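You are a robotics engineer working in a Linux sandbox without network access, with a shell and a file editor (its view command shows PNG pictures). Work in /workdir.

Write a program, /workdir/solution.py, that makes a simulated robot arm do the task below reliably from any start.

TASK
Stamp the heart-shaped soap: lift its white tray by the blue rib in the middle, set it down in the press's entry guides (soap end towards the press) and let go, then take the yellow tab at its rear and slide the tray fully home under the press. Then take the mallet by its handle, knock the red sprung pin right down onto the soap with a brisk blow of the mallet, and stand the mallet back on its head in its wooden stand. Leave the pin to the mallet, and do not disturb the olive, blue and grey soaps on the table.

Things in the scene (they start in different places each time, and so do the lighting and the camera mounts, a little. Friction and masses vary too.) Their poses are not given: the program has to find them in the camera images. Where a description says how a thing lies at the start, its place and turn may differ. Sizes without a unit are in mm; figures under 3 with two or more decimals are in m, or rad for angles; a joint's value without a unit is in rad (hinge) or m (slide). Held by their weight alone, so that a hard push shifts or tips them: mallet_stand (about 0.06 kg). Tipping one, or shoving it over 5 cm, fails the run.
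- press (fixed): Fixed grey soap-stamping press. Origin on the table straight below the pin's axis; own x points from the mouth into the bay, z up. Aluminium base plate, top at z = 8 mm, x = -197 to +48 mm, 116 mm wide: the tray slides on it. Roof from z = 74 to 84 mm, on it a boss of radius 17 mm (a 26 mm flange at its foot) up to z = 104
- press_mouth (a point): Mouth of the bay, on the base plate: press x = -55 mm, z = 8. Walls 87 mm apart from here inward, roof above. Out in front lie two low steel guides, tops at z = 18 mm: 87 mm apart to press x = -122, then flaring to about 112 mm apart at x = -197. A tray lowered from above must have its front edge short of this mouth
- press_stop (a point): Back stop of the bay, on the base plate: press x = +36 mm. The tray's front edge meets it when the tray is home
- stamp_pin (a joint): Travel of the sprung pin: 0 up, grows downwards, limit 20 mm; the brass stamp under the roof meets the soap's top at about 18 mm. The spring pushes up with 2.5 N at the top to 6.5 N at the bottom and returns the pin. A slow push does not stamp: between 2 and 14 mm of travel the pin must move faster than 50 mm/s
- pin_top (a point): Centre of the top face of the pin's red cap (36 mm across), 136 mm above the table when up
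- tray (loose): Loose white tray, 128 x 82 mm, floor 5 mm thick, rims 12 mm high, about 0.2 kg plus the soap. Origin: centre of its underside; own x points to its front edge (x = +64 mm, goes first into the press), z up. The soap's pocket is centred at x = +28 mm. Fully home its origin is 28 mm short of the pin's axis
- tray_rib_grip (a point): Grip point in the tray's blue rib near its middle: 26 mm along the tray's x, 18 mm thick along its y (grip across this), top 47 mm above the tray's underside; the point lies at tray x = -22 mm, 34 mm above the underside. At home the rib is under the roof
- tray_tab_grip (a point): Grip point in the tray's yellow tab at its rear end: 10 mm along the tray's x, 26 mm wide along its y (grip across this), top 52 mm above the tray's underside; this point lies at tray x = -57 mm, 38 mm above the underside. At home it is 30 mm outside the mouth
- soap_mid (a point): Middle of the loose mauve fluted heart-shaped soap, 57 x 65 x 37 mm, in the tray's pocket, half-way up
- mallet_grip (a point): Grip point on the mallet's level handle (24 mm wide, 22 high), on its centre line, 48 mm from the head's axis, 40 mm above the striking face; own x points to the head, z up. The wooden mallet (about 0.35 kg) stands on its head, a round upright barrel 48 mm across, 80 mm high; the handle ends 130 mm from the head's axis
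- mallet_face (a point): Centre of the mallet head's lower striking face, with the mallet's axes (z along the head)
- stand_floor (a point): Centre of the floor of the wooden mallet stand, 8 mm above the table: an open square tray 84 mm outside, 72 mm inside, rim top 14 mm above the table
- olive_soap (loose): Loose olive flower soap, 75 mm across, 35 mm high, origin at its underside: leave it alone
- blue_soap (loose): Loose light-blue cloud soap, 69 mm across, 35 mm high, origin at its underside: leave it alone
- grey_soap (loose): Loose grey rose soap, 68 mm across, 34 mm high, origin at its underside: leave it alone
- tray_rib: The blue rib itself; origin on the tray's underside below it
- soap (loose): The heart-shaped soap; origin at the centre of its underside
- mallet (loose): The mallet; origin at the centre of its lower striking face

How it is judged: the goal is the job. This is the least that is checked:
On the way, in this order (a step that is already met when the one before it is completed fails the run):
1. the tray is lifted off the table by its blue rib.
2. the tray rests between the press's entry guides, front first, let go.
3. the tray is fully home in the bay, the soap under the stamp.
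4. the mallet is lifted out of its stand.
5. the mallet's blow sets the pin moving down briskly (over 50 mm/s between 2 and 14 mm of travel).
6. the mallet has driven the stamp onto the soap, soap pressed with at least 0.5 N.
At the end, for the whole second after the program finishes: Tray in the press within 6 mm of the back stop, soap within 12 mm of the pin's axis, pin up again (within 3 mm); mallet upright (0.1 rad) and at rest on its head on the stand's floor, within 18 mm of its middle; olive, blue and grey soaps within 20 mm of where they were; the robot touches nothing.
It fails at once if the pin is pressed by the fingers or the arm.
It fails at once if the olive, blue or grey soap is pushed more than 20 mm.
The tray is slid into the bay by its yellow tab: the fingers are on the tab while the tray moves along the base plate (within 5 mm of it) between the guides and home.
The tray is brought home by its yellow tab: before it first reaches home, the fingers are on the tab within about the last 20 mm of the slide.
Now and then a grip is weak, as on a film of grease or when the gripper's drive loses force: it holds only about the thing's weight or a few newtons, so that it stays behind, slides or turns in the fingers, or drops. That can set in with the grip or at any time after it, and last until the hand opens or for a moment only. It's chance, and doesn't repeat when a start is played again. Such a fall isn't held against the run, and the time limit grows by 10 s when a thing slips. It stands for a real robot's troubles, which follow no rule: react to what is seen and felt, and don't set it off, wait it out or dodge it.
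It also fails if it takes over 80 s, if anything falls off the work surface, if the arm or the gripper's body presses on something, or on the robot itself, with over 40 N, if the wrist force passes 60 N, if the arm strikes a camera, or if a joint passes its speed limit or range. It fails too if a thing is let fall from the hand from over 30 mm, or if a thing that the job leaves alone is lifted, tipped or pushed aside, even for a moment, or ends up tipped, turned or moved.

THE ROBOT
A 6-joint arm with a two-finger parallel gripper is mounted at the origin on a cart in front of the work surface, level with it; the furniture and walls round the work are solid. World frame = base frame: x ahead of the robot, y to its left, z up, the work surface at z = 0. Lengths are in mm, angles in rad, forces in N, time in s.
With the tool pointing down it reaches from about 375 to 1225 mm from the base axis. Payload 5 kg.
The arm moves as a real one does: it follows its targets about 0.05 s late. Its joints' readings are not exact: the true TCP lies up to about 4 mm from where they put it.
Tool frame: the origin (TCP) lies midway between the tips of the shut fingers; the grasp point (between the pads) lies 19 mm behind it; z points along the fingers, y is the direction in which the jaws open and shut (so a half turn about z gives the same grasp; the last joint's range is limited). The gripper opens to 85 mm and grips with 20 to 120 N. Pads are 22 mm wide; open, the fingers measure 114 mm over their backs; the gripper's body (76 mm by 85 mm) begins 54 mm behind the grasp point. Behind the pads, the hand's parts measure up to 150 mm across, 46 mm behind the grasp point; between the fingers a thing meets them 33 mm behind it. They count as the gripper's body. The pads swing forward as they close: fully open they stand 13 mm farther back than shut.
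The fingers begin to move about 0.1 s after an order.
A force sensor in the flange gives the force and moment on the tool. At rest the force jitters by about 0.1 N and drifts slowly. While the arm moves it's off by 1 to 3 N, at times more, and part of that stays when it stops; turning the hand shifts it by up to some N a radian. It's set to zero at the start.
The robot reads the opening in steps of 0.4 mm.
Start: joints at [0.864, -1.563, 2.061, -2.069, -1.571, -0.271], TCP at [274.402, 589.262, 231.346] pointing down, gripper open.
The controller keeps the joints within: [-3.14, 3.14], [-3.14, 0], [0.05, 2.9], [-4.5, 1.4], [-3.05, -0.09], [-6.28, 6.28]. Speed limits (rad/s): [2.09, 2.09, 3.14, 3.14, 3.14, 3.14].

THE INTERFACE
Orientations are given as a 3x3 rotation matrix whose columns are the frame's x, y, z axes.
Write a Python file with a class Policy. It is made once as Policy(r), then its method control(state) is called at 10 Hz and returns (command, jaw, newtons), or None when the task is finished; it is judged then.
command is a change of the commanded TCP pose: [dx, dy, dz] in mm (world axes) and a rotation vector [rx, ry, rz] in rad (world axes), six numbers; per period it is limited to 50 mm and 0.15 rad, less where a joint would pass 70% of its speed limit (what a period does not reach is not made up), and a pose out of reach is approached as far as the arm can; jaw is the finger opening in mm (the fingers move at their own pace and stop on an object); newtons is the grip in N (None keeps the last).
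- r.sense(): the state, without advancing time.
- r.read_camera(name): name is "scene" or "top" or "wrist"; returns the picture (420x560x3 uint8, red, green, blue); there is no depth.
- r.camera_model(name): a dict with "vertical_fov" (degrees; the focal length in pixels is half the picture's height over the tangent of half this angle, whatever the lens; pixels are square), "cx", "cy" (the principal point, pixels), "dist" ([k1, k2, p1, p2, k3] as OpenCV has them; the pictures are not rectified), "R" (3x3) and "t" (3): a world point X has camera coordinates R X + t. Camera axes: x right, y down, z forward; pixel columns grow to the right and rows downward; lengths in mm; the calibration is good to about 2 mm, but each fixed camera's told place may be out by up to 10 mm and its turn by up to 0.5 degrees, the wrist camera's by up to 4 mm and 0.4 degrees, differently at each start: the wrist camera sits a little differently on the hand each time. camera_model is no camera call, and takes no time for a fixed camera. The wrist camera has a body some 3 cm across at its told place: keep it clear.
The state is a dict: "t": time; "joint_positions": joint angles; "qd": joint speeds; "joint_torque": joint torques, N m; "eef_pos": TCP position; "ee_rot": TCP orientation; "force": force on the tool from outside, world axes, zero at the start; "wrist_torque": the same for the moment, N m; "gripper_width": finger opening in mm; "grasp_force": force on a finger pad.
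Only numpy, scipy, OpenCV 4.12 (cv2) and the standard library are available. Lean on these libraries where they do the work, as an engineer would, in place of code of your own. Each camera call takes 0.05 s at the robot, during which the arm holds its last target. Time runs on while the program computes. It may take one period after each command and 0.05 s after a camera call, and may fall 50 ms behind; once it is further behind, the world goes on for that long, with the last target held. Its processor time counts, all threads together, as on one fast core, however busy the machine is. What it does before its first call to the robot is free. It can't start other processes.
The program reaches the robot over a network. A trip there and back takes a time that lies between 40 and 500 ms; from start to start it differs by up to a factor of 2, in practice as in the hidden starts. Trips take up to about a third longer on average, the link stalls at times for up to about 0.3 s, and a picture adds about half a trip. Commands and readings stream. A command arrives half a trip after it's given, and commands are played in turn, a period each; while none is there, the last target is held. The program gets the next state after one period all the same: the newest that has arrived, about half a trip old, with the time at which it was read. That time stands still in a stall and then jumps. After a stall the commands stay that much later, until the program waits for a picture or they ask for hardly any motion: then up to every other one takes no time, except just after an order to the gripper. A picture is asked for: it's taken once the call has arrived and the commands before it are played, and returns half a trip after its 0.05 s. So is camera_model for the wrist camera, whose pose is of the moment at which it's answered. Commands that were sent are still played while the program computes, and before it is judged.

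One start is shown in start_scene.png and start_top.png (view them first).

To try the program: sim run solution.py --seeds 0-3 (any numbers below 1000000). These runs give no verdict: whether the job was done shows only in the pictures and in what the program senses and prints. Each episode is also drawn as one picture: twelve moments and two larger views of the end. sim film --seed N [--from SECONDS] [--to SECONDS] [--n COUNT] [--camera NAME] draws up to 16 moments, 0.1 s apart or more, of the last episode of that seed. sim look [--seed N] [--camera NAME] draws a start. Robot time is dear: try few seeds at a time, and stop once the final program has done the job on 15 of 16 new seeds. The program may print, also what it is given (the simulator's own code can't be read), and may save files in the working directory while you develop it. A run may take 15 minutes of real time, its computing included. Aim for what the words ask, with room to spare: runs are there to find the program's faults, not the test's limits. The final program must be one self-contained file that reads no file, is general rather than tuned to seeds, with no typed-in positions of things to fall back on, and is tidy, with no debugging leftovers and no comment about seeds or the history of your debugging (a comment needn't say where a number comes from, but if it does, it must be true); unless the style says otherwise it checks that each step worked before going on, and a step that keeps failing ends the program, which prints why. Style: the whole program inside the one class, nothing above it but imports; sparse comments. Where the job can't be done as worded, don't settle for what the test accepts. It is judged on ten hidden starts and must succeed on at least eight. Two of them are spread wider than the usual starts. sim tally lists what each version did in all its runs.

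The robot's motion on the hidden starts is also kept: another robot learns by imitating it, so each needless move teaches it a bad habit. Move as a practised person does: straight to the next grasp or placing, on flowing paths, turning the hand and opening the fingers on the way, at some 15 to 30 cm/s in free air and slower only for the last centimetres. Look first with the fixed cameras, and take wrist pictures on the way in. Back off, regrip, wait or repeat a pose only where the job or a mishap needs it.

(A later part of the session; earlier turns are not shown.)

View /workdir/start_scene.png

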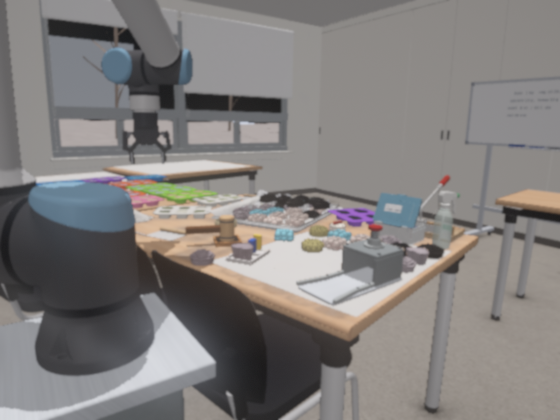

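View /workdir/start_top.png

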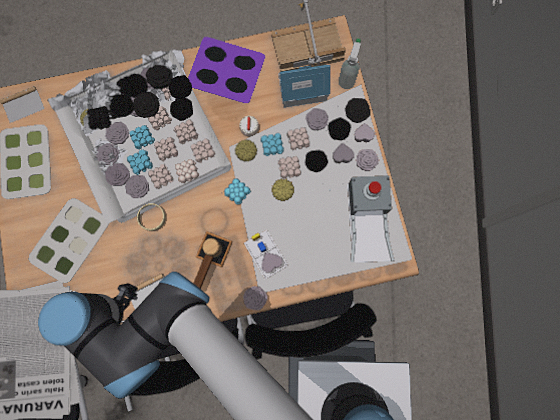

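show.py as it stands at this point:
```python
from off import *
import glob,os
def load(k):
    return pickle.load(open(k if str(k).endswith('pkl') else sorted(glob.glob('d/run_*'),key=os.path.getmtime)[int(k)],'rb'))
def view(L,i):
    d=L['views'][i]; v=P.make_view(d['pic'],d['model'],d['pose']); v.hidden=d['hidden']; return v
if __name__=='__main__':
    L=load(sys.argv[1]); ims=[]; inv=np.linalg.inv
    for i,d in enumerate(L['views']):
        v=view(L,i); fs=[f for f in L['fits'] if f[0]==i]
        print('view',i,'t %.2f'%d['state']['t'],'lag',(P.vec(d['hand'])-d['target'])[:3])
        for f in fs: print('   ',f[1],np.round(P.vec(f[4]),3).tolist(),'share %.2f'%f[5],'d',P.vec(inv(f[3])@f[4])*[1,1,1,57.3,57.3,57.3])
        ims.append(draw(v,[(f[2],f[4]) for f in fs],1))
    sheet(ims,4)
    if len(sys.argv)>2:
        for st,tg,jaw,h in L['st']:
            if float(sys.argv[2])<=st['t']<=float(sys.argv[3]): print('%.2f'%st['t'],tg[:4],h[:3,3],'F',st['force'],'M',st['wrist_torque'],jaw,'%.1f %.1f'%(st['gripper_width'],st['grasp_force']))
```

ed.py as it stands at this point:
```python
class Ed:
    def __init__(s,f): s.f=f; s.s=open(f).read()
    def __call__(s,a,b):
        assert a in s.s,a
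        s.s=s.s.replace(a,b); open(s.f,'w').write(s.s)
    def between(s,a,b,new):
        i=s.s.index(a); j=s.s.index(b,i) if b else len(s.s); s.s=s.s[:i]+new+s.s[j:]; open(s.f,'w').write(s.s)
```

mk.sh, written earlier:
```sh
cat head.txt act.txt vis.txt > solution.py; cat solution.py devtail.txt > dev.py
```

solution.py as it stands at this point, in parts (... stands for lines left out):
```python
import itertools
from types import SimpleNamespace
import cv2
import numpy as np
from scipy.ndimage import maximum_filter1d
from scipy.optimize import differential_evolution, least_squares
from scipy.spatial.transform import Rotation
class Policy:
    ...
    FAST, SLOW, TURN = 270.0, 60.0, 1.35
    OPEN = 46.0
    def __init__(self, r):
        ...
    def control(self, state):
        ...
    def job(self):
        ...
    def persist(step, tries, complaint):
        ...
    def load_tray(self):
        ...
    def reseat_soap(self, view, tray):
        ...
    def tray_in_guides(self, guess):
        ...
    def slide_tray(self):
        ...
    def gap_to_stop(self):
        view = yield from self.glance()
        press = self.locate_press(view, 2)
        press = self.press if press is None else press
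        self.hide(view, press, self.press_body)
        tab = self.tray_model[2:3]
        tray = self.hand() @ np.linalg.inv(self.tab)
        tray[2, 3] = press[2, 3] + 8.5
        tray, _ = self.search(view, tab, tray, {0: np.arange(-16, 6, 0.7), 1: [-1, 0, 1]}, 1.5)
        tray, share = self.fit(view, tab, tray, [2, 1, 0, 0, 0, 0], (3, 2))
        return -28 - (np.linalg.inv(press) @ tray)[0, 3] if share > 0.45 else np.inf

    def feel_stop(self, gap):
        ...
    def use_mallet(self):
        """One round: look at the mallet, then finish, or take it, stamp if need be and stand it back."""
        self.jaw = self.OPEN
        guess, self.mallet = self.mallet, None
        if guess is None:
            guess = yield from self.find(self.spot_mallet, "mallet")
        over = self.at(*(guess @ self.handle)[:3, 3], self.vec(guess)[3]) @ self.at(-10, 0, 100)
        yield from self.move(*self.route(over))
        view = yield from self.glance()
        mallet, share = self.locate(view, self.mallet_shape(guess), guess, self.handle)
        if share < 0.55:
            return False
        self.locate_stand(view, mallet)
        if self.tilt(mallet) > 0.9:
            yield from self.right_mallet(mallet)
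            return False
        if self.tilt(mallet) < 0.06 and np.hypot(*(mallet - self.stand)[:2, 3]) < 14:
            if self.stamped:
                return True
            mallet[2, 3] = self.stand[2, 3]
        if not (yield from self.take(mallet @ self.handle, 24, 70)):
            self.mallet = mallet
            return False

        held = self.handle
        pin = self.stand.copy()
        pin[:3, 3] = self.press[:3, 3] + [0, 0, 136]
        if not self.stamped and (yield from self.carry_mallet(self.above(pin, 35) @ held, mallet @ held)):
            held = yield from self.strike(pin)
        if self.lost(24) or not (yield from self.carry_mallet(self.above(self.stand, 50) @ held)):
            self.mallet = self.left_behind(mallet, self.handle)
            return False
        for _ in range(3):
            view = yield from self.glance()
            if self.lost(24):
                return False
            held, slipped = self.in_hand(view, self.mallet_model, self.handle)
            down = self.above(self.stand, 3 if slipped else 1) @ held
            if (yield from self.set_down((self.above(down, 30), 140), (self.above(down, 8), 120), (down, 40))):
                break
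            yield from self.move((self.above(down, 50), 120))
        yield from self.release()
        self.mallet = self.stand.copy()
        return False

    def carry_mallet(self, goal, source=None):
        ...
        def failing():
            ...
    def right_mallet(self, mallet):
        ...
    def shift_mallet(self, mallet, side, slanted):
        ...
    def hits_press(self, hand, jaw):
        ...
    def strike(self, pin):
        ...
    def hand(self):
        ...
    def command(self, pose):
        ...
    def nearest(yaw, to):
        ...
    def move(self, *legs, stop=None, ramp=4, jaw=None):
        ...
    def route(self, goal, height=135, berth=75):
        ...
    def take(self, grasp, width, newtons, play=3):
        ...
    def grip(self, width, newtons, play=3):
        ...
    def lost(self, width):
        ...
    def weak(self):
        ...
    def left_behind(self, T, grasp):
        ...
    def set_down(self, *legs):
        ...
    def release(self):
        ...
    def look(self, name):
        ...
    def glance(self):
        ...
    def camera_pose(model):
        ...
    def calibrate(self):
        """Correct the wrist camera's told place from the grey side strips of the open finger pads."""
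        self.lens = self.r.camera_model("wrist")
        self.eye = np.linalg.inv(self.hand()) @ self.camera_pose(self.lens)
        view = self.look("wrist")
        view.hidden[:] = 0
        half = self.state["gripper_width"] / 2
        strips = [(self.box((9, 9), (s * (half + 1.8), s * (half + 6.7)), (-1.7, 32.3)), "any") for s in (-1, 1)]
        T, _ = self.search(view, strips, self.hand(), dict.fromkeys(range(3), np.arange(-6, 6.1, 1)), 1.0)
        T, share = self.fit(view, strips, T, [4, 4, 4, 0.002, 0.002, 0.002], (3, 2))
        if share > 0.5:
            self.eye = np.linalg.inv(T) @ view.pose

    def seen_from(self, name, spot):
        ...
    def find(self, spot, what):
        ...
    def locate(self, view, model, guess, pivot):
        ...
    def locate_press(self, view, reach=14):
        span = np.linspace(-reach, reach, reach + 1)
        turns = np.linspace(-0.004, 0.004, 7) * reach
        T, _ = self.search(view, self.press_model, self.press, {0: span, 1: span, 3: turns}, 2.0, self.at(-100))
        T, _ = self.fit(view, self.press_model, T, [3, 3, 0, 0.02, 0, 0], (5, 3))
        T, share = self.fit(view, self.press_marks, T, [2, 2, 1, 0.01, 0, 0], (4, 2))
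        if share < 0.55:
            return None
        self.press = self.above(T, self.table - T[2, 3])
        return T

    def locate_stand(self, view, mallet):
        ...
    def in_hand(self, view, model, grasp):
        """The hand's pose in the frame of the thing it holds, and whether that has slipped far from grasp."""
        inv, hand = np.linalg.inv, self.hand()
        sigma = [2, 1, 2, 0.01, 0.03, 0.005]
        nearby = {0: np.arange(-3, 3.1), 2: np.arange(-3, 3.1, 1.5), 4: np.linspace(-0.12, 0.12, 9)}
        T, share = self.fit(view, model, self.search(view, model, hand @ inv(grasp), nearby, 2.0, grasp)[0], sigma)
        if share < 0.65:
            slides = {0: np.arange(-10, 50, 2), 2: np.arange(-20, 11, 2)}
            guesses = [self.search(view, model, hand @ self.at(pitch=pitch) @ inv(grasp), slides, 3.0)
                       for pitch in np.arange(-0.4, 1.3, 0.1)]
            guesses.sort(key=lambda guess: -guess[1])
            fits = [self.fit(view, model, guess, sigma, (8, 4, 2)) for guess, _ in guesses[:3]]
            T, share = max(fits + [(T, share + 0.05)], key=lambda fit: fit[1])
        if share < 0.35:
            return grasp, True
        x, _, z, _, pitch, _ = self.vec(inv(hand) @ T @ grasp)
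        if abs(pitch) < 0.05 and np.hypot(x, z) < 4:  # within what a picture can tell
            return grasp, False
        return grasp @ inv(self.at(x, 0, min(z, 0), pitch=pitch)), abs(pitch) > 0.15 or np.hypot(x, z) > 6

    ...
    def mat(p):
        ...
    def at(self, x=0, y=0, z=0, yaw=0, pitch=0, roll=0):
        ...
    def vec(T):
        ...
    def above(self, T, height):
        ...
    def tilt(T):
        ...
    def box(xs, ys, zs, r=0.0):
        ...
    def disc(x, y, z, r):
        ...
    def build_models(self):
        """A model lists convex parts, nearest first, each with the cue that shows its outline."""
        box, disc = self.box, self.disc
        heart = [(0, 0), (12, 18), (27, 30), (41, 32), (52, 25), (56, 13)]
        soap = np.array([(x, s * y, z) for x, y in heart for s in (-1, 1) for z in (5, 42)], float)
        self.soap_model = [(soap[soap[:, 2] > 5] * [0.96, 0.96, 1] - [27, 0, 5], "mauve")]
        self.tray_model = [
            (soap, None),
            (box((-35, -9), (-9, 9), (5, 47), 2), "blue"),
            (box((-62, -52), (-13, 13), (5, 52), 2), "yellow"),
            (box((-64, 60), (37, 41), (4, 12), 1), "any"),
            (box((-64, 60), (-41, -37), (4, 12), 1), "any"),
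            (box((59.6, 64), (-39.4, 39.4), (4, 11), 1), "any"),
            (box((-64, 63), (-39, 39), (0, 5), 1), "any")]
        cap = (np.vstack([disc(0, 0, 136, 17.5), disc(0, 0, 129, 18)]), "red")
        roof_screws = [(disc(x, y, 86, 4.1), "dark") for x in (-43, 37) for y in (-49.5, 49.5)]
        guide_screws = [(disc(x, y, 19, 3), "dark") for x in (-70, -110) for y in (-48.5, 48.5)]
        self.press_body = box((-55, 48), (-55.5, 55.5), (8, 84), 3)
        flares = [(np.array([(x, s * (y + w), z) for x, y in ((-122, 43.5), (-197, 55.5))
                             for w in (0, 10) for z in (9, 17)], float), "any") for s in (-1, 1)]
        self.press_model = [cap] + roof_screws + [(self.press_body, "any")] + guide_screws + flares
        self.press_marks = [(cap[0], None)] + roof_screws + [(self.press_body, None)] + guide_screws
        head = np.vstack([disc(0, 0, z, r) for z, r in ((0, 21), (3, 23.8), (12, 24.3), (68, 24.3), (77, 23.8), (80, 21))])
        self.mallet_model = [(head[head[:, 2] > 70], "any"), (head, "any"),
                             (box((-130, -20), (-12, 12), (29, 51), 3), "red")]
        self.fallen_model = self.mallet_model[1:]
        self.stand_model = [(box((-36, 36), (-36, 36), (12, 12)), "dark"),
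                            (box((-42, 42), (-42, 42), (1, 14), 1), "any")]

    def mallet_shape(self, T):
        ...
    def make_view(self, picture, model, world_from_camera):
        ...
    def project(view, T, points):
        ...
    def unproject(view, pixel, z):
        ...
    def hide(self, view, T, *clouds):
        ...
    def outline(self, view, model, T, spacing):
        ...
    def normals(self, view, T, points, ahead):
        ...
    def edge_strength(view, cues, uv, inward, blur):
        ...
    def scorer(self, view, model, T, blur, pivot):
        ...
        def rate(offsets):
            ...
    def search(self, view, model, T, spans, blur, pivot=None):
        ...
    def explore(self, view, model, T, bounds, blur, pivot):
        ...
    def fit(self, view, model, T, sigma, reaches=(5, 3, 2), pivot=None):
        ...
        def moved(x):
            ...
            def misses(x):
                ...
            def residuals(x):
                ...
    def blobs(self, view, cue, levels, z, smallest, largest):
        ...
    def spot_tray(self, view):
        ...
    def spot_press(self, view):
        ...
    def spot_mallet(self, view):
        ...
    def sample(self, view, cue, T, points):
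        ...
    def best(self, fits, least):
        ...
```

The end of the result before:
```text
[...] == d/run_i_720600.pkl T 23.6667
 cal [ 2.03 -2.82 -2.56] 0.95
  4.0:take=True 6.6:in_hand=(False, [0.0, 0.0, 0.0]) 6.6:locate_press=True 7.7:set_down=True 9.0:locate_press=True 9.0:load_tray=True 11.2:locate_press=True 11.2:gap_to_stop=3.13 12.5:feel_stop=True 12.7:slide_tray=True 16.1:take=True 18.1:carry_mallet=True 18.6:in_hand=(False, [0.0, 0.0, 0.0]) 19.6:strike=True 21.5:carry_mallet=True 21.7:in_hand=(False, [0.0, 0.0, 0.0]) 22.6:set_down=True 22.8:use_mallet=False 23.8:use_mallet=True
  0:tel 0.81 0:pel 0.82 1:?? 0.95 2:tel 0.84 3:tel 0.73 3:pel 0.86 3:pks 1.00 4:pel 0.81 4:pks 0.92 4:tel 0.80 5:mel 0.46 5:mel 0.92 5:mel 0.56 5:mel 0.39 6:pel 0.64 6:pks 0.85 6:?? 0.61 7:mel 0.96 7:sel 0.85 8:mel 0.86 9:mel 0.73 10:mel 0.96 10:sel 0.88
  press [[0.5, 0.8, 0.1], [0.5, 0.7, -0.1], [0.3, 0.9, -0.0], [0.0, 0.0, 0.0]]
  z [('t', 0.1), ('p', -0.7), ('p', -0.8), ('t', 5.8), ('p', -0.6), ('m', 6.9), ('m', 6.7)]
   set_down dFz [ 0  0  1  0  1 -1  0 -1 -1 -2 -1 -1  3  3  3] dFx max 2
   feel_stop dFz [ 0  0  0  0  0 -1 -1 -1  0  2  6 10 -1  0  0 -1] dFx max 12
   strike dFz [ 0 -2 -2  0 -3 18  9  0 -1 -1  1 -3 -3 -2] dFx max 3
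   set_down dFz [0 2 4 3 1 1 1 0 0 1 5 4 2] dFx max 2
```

```bash
cd /workdir; cat > t9.py <<'E'
from show import *
inv=np.linalg.inv
for k in sorted(glob.glob('d/run_[ghi]*')):
    L=load(k); ev=L['ev']
    t,_,gap=[e for e in ev if e[1]=='gap_to_stop'][0]; te=[e for e in ev if e[1]=='feel_stop'][0][0]
    i=[j for j,d in enumerate(L['views']) if abs(d['state']['t']-t)<1e-6][0]; d=L['views'][i]
    pr=[f for f in L['fits'] if f[1]=='press_marks' and f[0]==i][-1][4]; a=pr[:3,0]
    tr=[(round((s[3][:3,3]-d['hand'][:3,3])@a-gap,1),int(round((d['state']['force']-s[0]['force'])@a))) for s in L['st'] if t<s[0]['t']<=te+.05]
    v=view(L,i); v.hidden=v.hidden*0
    g,s=P.fit(v,P.press_marks[5:],pr,[2,2,.01,.002,0,0],(6,4,2))
    rel=[s for s in L['st'] if s[2]==0][-1][1]; ml=[f for f in L['fits'] if f[1]=='mallet_model'][-1][4]
    print(k[6:12],'guide-vs-roof',P.vec(inv(pr)@g@P.at(-110))[:2],'%.2f'%s,'final mallet',P.vec(inv(P.mat(rel))@ml)[:2],' '.join('%.1f:%d'%x for x in tr[-7:]))
L=load('d/run_i_953081.pkl'); v=view(L,3); v.hidden=v.hidden*0; fs=[f for f in L['fits'] if f[0]==3]
ims=[draw(v,[(fs[0][2],fs[0][4])],3)[100:,400:1200],draw(v,[(fs[0][2],L['views'][3]['hand']@P.at(22,0,-35))],3)[100:,400:1200]]
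sheet(ims,2)
E
python3 t9.py; python3 show.py d/run_i_953081.pkl 6.9 8.2 | grep -v "^view\|^   "; python3 t9.py >/dev/null
```

View /workdir/m.png

```text
g_4127 guide-vs-roof [-110.56    0.66] 0.67 final mallet [48.75  0.16] -4.8:0 -4.2:1 -2.6:1 -1.4:13 -1.4:16
g_6890 guide-vs-roof [-110.      0.88] 0.88 final mallet [-93.31  45.68] -0.3:0 -0.1:0 0.1:0 0.3:0 0.4:5 0.4:9 0.4:10
h_6890 guide-vs-roof [-110.03    0.94] 0.92 final mallet [48.5   0.45] -0.3:0 -0.1:0 0.1:0 0.3:1 0.4:6 0.4:10 0.4:12
i_1378 guide-vs-roof [-110.03    0.51] 0.92 final mallet [48.29  0.05] -0.5:1 -0.3:0 -0.1:1 0.1:1 0.3:2 0.3:6 0.4:8
i_2720 guide-vs-roof [-110.21    0.74] 1.00 final mallet [49.28  0.23] -0.3:1 -0.1:1 0.1:1 0.3:1 0.4:3 0.5:7 0.6:11
i_3363 guide-vs-roof [-110.19    0.88] 0.83 final mallet [48.67  0.26] -0.1:0 0.1:0 0.3:1 0.4:5 0.4:6 0.4:9 0.5:13
i_3577 guide-vs-roof [-110.35    0.45] 1.00 final mallet [48.48 -0.08] -0.1:0 0.1:1 0.3:1 0.3:2 0.3:2 0.4:10 0.5:16
i_4027 guide-vs-roof [-109.53    0.83] 1.00 final mallet [48.7   0.43] -0.4:1 -0.2:0 -0.0:1 0.2:0 0.3:1 0.5:1 0.8:0
i_4537 guide-vs-roof [-109.53    0.52] 1.00 final mallet [48.16 -0.39] -0.1:1 0.1:1 0.3:1 0.5:1 0.7:2 0.7:7 0.8:7
i_7206 guide-vs-roof [-109.99    0.31] 0.96 final mallet [47.91  0.04] -0.3:1 -0.1:1 0.1:1 0.3:2 0.4:5 0.4:9 0.5:12
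i_9530 guide-vs-roof [-109.46    0.74] 0.75 final mallet [47.99  0.49] -0.3:1 -0.1:1 0.1:1 0.3:1 0.5:2 0.6:3 0.8:2
6.91 [431.18 -43.92  84.47   0.  ] [423.31 -29.16  95.61] F [ 1.45  3.43 -2.02] M [ 0.33  0.13 -0.04] 0.0 17.5 39.1
7.02 [434.27 -49.79  77.03   0.  ] [426.83 -35.62  90.79] F [-0.38  3.52 -1.42] M [ 0.15  0.22 -0.04] 0.0 17.5 39.1
7.12 [435.26 -51.66  68.01   0.01] [430.97 -43.53  84.33] F [ 0.33  1.03 -2.26] M [-0.08  0.23 -0.06] 0.0 17.5 39.1
7.22 [435.26 -51.66  58.63   0.01] [433.94 -49.37  76.79] F [ 0.78  0.22 -1.67] M [-0.16  0.27 -0.09] 0.0 17.5 39.1
7.32 [435.26 -51.66  51.2    0.01] [434.99 -51.5   67.86] F [ 0.74  1.36 -3.76] M [-0.06  0.34 -0.06] 0.0 17.5 39.1
7.42 [435.26 -51.66  46.49   0.01] [435.05 -51.62  58.65] F [-0.51  1.71 -3.67] M [ 0.04  0.41 -0.05] 0.0 17.5 39.1
7.52 [435.26 -51.66  43.83   0.01] [434.96 -51.52  51.17] F [ 0.21  1.56 -3.82] M [ 0.03  0.39 -0.05] 0.0 17.5 39.1
7.62 [435.26 -51.66  42.94   0.01] [434.95 -51.49  46.36] F [ 0.44  1.54 -3.16] M [ 0.02  0.39 -0.04] 0.0 17.5 39.1
7.72 [435.26 -51.66  42.94   0.01] [435.55 -51.75  44.14] F [ 1.51  3.99 14.47] M [ 1.18  0.18 -0.06] 46.0 17.5 41.6
7.82 [435.26 -51.66  42.94   0.01] [436.02 -51.97  43.55] F [ 1.03  5.26 17.43] M [ 1.4   0.23 -0.05] 46.0 17.5 42.2
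7.92 [433.55 -51.67  43.1    0.01] [435.69 -51.86  43.25] F [0.57 1.62 0.13] M [ 0.04  0.21 -0.06] 46.0 22.2 0.0
8.02 [427.35 -51.7   43.67   0.01] [435.16 -51.69  42.98] F [1.15 1.47 0.41] M [ 0.03  0.12 -0.04] 46.0 36.9 0.0
8.11 [416.67 -51.76  44.65   0.01] [433.56 -51.7   43.11] F [ 2.61  1.73 -0.33] M [ 0.02 -0.   -0.05] 46.0 46.1 0.0
```

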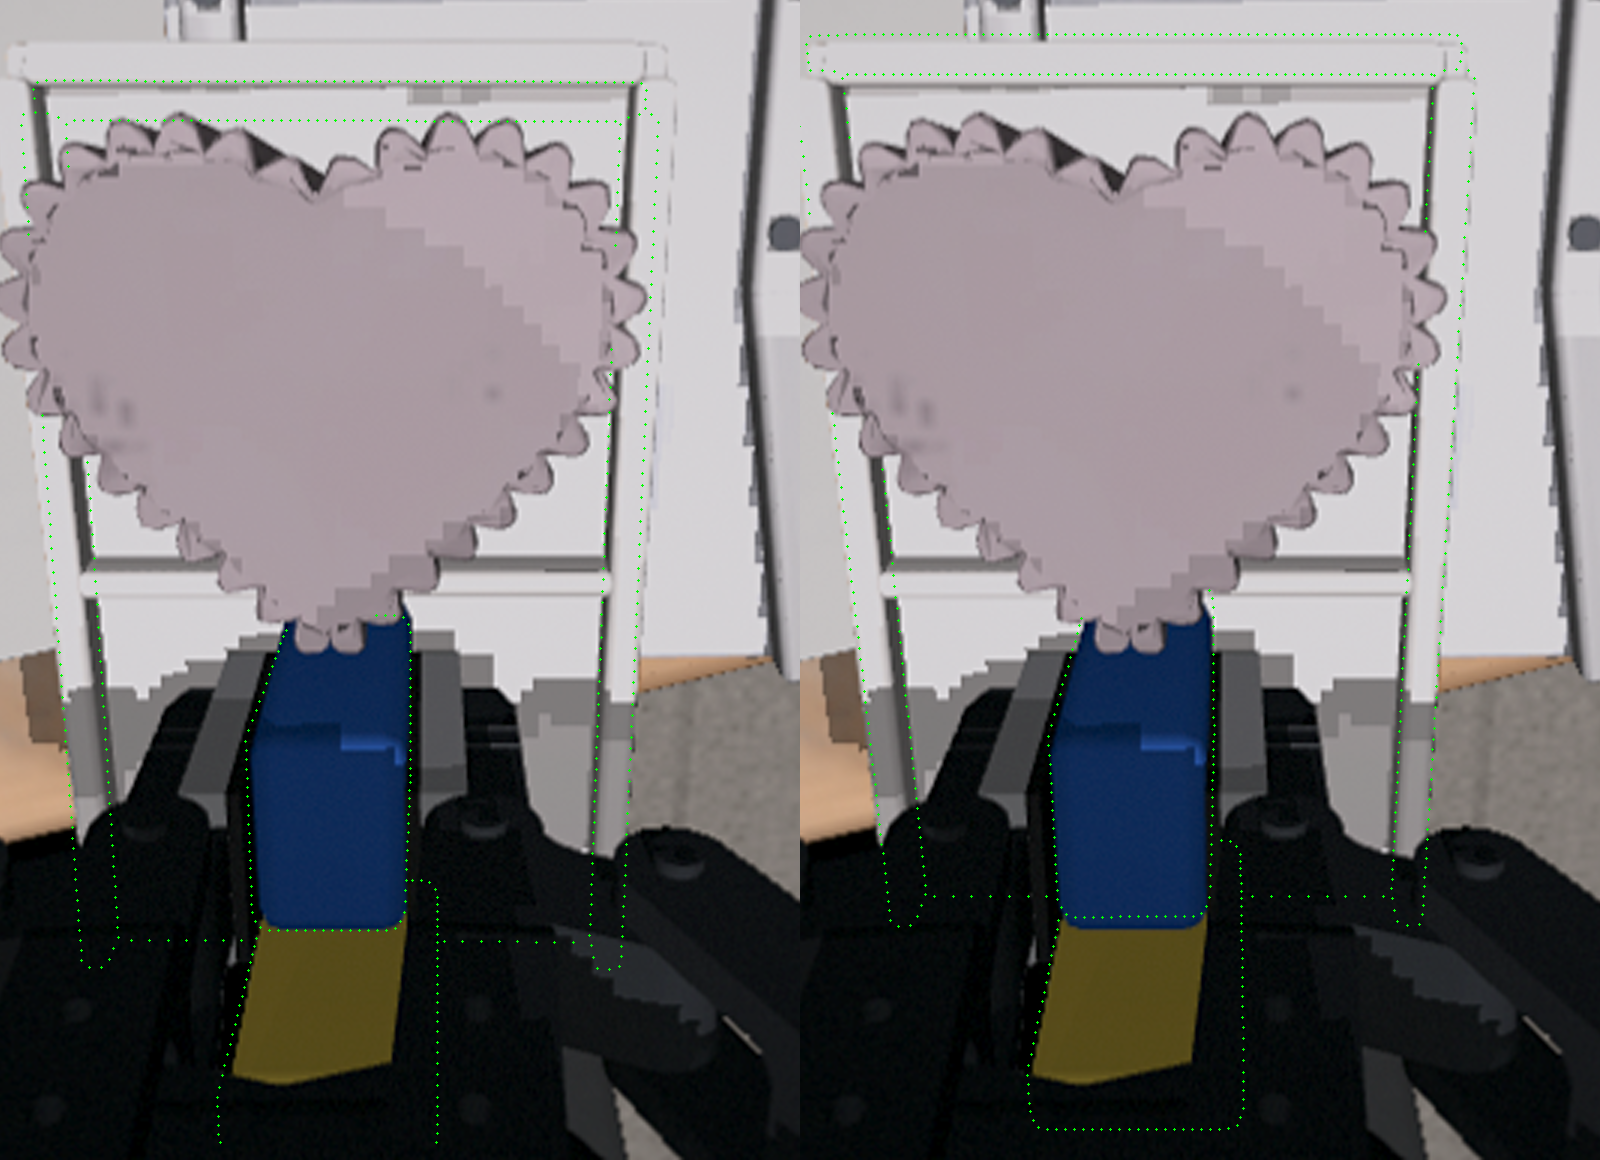

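```bash
cd /workdir; python3 - <<'E'
from ed import Ed
R=Ed('vis.txt')
R("""            (box((-64, 63), (-39""","""            (box((-8.6, -5), (-37, 37), (5, 10.5), 1), "any"),
            (box((-64, 63), (-39""")
R=Ed('act.txt')
R("self.box((9, 9),","self.box((10.2, 10.2),")
R("return -28 - (np.linalg.inv(press)","return -27.7 - (np.linalg.inv(press)")
R("gap + 0.9","gap + 1.1")
R("if share < 0.55:\n            return None","if share < 0.5:\n            return None")
R.between("        nearby = {","        if share < 0.35:",'''        unmoved = hand @ inv(grasp)
        T, _ = self.search(view, model, unmoved, {0: np.arange(-2.5, 2.6, 0.5), 2: [-1, 0, 1]}, 1.5)
        T, share = self.fit(view, model, T, sigma, pivot=grasp)
        if share < 0.68:
            slides = {0: np.arange(-12, 50, 1.5), 2: np.arange(-21, 11, 1.5)}
            guesses = [self.search(view, model, hand @ self.at(pitch=pitch) @ inv(grasp), slides, 2.5)
                       for pitch in np.arange(-0.4, 1.3, 0.08)]
            guesses.sort(key=lambda guess: -guess[1])
            fits = [self.fit(view, model, guess, sigma, (7, 4, 2), grasp) for guess, _ in guesses[:4]]
            T, share = max(fits + [(T, share + 0.08)], key=lambda fit: fit[1])
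''')
E
sh mk.sh; cat > t10.py <<'E'
from show import *
from solution import Policy
Q=Policy.__new__(Policy); Q.build_models(); at=Q.at; inv=np.linalg.inv
F=Q.fit; sh=[]
def fit(*a,**k):
    o=F(*a,**k); sh.append(o[1]); return o
Q.fit=fit
for name,model,grasp,n in (('tray',Q.tray_model,at(-22,0,35),40),('mallet',Q.mallet_model,at(-48,0,40),70)):
  for k in sorted(glob.glob('d/run_[e-i]*')):
    L=load(k)
    for d in L['views']:
        g=d['state']['grasp_force']
        if d['pose'][2,3]>600 or abs(g-n)>8: continue
        Q.state=d['state']; Q.lens=d['model']; Q.eye=L['eye']; Q.target=Q.vec(Q.hand())
        class r: read_camera=lambda n:d['pic']; sense=lambda:d['state']
        Q.r=r; v=Q.look('wrist'); out=[]
        for x,z,p in ((0,0,0),(0,-3,.12),(4,-8,.3),(8,-5,.6)):
            fake=grasp@at(x,0,z,pitch=p); sh.clear()
            held,s=Q.in_hand(v,model,fake); e=Q.vec(inv(held)@grasp)
            out.append('%5.1f %5.1f %5.2f (%.2f %.2f)'%(e[0],e[2],e[4],sh[0],max(sh)))
        print(name,k[6:12],' | '.join(out))
E
python3 t10.py
```

```text
tray e_3376   0.0   0.0  0.00 (0.73 0.73) |   0.9   2.2  0.01 (0.62 0.72) |   1.0   2.3  0.01 (0.45 0.71) |   1.6   2.8  0.03 (0.26 0.67)
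tray e_9139  -2.1  -5.5  0.08 (0.51 0.74) |  -3.6  -7.7  0.04 (0.43 0.70) |  -3.7  -7.9  0.04 (0.31 0.71) |  -1.6  -4.7  0.10 (0.24 0.75)
tray f_3376   0.0   0.0  0.00 (0.72 0.72) |  -0.4   1.7 -0.03 (0.75 0.75) |   0.1   0.7  0.01 (0.43 0.74) |  -0.6   0.8 -0.04 (0.23 0.76)
tray f_6890   0.0   0.0  0.00 (0.73 0.73) |  -2.5  -1.3 -0.04 (0.57 0.77) |  -1.9  -0.5 -0.02 (0.38 0.76) |  -0.8   0.8  0.01 (0.26 0.74)
tray g_4127   0.0   0.0  0.00 (0.73 0.73) |  -0.9   1.9 -0.05 (0.69 0.69) |   3.5   4.5  0.09 (0.38 0.68) |   3.5   4.6  0.09 (0.27 0.67)
tray g_6890   0.0   0.0  0.00 (0.74 0.74) |  -2.7  -1.4 -0.04 (0.55 0.76) |  -3.4  -2.2 -0.08 (0.37 0.73) |  -1.7  -2.2 -0.03 (0.29 0.73)
tray h_6890   0.0   0.0  0.00 (0.74 0.74) |  -2.7  -1.4 -0.04 (0.54 0.77) |  -3.4  -2.3 -0.08 (0.37 0.72) |  -3.3  -2.1 -0.08 (0.25 0.74)
tray i_1378   0.0   0.0  0.00 (0.71 0.71) |  -0.4   3.0 -0.12 (0.76 0.76) |  -3.2  -1.7 -0.09 (0.38 0.74) |  -2.5  -1.5 -0.07 (0.27 0.74)
tray i_2720   0.0   0.0  0.00 (0.68 0.68) |  -2.2  -2.0 -0.03 (0.44 0.69) |  -2.2  -1.8 -0.03 (0.37 0.70) |  -0.7  -0.1 -0.00 (0.27 0.70)
tray i_3363   0.0   0.0  0.00 (0.78 0.78) |  -0.5  -0.0  0.03 (0.50 0.81) |  -1.7  -1.7 -0.02 (0.37 0.77) |  -1.6  -1.6 -0.01 (0.28 0.77)
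tray i_3577   0.0   0.0  0.00 (0.75 0.75) |  -0.2  -1.2 -0.06 (0.63 0.65) |   1.0  -2.7 -0.01 (0.41 0.80) |  -1.2  -3.5 -0.07 (0.32 0.62)
tray i_4027   0.0   0.0  0.00 (0.71 0.71) |   0.3   0.0 -0.01 (0.71 0.71) |   0.0  -0.7 -0.02 (0.38 0.75) |   2.4   2.6  0.06 (0.24 0.76)
tray i_4537   0.0   0.0  0.00 (0.82 0.82) |  -0.1   1.0  0.01 (0.58 0.78) |  -0.2   1.0  0.01 (0.44 0.80) |  -0.1   1.0  0.01 (0.22 0.80)
tray i_7206   0.0   0.0  0.00 (0.74 0.74) |  -3.6  -4.1 -0.08 (0.47 0.73) |  -2.9  -3.6 -0.05 (0.41 0.73) |  -2.1  -3.1 -0.02 (0.27 0.70)
tray i_9530   0.0   0.0  0.00 (0.75 0.75) |   1.6   0.2 -0.06 (0.58 0.60) |  -0.2   2.7  0.16 (0.36 0.58) |   0.6   3.7  0.18 (0.25 0.60)
mallet e_3376   0.0   0.0  0.00 (0.85 0.85) |  -2.1   3.0  0.07 (0.43 0.80) |  -0.2  -0.2  0.00 (0.38 0.82) |  -0.2  -0.2  0.00 (0.34 0.83)
mallet e_3376  -0.9   0.0 -0.09 (0.62 0.77) |  -0.4   3.0 -0.12 (0.73 0.73) |  -0.9   1.7 -0.08 (0.34 0.73) |  -0.3   1.1 -0.10 (0.32 0.71)
mallet e_9139   0.0   0.0  0.00 (0.86 0.86) |   0.1  -1.1 -0.00 (0.35 0.88) |   0.1  -1.1 -0.00 (0.26 0.86) |   0.1  -1.1 -0.00 (0.36 0.87)
mallet e_9139   0.0   0.0  0.00 (0.84 0.84) |   0.1  -0.8 -0.01 (0.39 0.90) |   0.1  -0.8 -0.01 (0.29 0.90) |   0.1  -0.8 -0.01 (0.28 0.89)
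mallet f_3376   0.0   0.0  0.00 (0.83 0.83) |  -2.1   3.0  0.08 (0.41 0.82) |  -0.2  -0.2  0.00 (0.32 0.84) |  -0.2  -0.3  0.00 (0.34 0.83)
mallet f_3376   0.0   0.0  0.00 (0.85 0.85) |  -0.3   0.1 -0.02 (0.44 0.86) |  -0.2   0.0 -0.02 (0.37 0.84) |  -0.2   0.1 -0.02 (0.34 0.85)
mallet g_4127   0.0   0.0  0.00 (0.81 0.81) |   1.0   1.1  0.01 (0.33 0.80) |   0.9   1.0  0.01 (0.32 0.79) |  -1.2   3.0  0.06 (0.28 0.81)
mallet g_4127   0.0   0.0  0.00 (0.80 0.80) |  -1.3   3.0  0.09 (0.25 0.86) |  -1.5   4.7  0.09 (0.38 0.88) |   0.7   1.1  0.01 (0.37 0.80)
mallet g_4127   0.0   0.0  0.00 (0.76 0.76) |  -2.5   3.0  0.07 (0.35 0.80) |  -0.0   2.0  0.00 (0.24 0.76) |   0.6   1.4 -0.02 (0.29 0.79)
mallet h_6890   0.0   0.0  0.00 (0.77 0.77) |  -0.7   0.3  0.03 (0.35 0.76) |  -0.7   0.3  0.03 (0.33 0.74) |  -0.2  -0.9  0.00 (0.34 0.79)
mallet h_6890   0.0   0.0  0.00 (0.68 0.68) |  -0.5  -0.5 -0.02 (0.37 0.80) |  -3.6   4.6  0.10 (0.34 0.69) |  -0.5  -0.7 -0.02 (0.27 0.80)
mallet i_1378   0.0   0.0  0.00 (0.81 0.81) |   0.2   0.6 -0.00 (0.39 0.81) |  -0.5   1.4  0.02 (0.32 0.74) |   0.2   0.6 -0.00 (0.34 0.82)
mallet i_1378   0.0   0.0  0.00 (0.79 0.79) |   0.2   0.0 -0.01 (0.42 0.76) |  -2.9   4.5  0.09 (0.28 0.75) |   0.2   0.4 -0.01 (0.29 0.79)
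mallet i_2720   0.0   0.0  0.00 (0.45 0.88) |   0.8  -2.9  0.05 (0.27 0.86) |   0.8  -2.9  0.05 (0.26 0.87) |   0.8  -2.9  0.05 (0.30 0.85)
mallet i_2720   0.0   0.0  0.00 (0.68 0.75) |  -2.6   3.0  0.10 (0.24 0.75) |  -5.7   8.8  0.26 (0.23 0.77) |  -2.2   2.9  0.09 (0.24 0.78)
mallet i_3363   0.0   0.0  0.00 (0.82 0.82) |  -3.1   3.0  0.11 (0.36 0.78) |  -0.1  -1.3  0.00 (0.32 0.82) |  -0.1  -1.4  0.00 (0.34 0.82)
mallet i_3363   0.0   0.0  0.00 (0.83 0.83) |  -0.2  -1.0 -0.02 (0.38 0.82) |  -0.2  -1.0 -0.02 (0.28 0.83) |  -0.2  -0.9 -0.02 (0.32 0.82)
mallet i_3577   0.0   0.0  0.00 (0.83 0.83) |   0.1  -1.4  0.00 (0.42 0.81) |   1.1  -2.5 -0.02 (0.35 0.72) |  -2.8   3.5  0.12 (0.36 0.80)
mallet i_3577   0.0   0.0  0.00 (0.83 0.83) |  -0.0  -0.8 -0.01 (0.37 0.82) |  -0.0  -0.8 -0.01 (0.26 0.83) |  -0.0  -0.8 -0.01 (0.38 0.81)
mallet i_4027   0.0   0.0  0.00 (0.80 0.80) |  -0.2  -1.0 -0.00 (0.40 0.78) |  -0.7  -0.3  0.02 (0.28 0.75) |  -0.1  -0.9 -0.00 (0.29 0.78)
mallet i_4027   0.0   0.0  0.00 (0.72 0.72) |  -0.3  -0.6 -0.02 (0.33 0.77) |  -0.3  -0.6 -0.02 (0.31 0.78) |  -0.3  -0.6 -0.02 (0.31 0.80)
mallet i_4537   0.0   0.0  0.00 (0.84 0.84) |   0.2   0.4  0.00 (0.42 0.84) |  -0.4   1.1  0.02 (0.28 0.81) |   0.5   0.1 -0.01 (0.28 0.75)
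mallet i_4537   0.0   0.0  0.00 (0.79 0.79) |   0.0   0.9 -0.01 (0.30 0.83) |   0.1   0.8 -0.01 (0.29 0.81) |   0.1   0.8 -0.01 (0.25 0.80)
mallet i_7206   0.0   0.0  0.00 (0.85 0.85) |  -0.3  -1.6 -0.00 (0.38 0.87) |  -0.3  -1.5 -0.00 (0.36 0.86) |  -0.3  -1.5 -0.00 (0.32 0.86)
mallet i_7206   0.0   0.0  0.00 (0.73 0.73) |  -0.4  -1.2 -0.01 (0.35 0.83) |  -1.3  -1.0  0.01 (0.31 0.76) |  -0.4  -1.2 -0.01 (0.34 0.83)
mallet i_9530   0.0   0.0  0.00 (0.77 0.77) |  -0.4  -0.1 -0.00 (0.32 0.79) |  -0.5  -0.2 -0.00 (0.25 0.79) |  -0.5  -0.2 -0.00 (0.19 0.78)
mallet i_9530   0.0   0.0  0.00 (0.76 0.76) |  -0.5   0.0 -0.02 (0.30 0.74) |  -0.5   0.1 -0.01 (0.32 0.77) |  -0.5   0.0 -0.02 (0.35 0.74)
```

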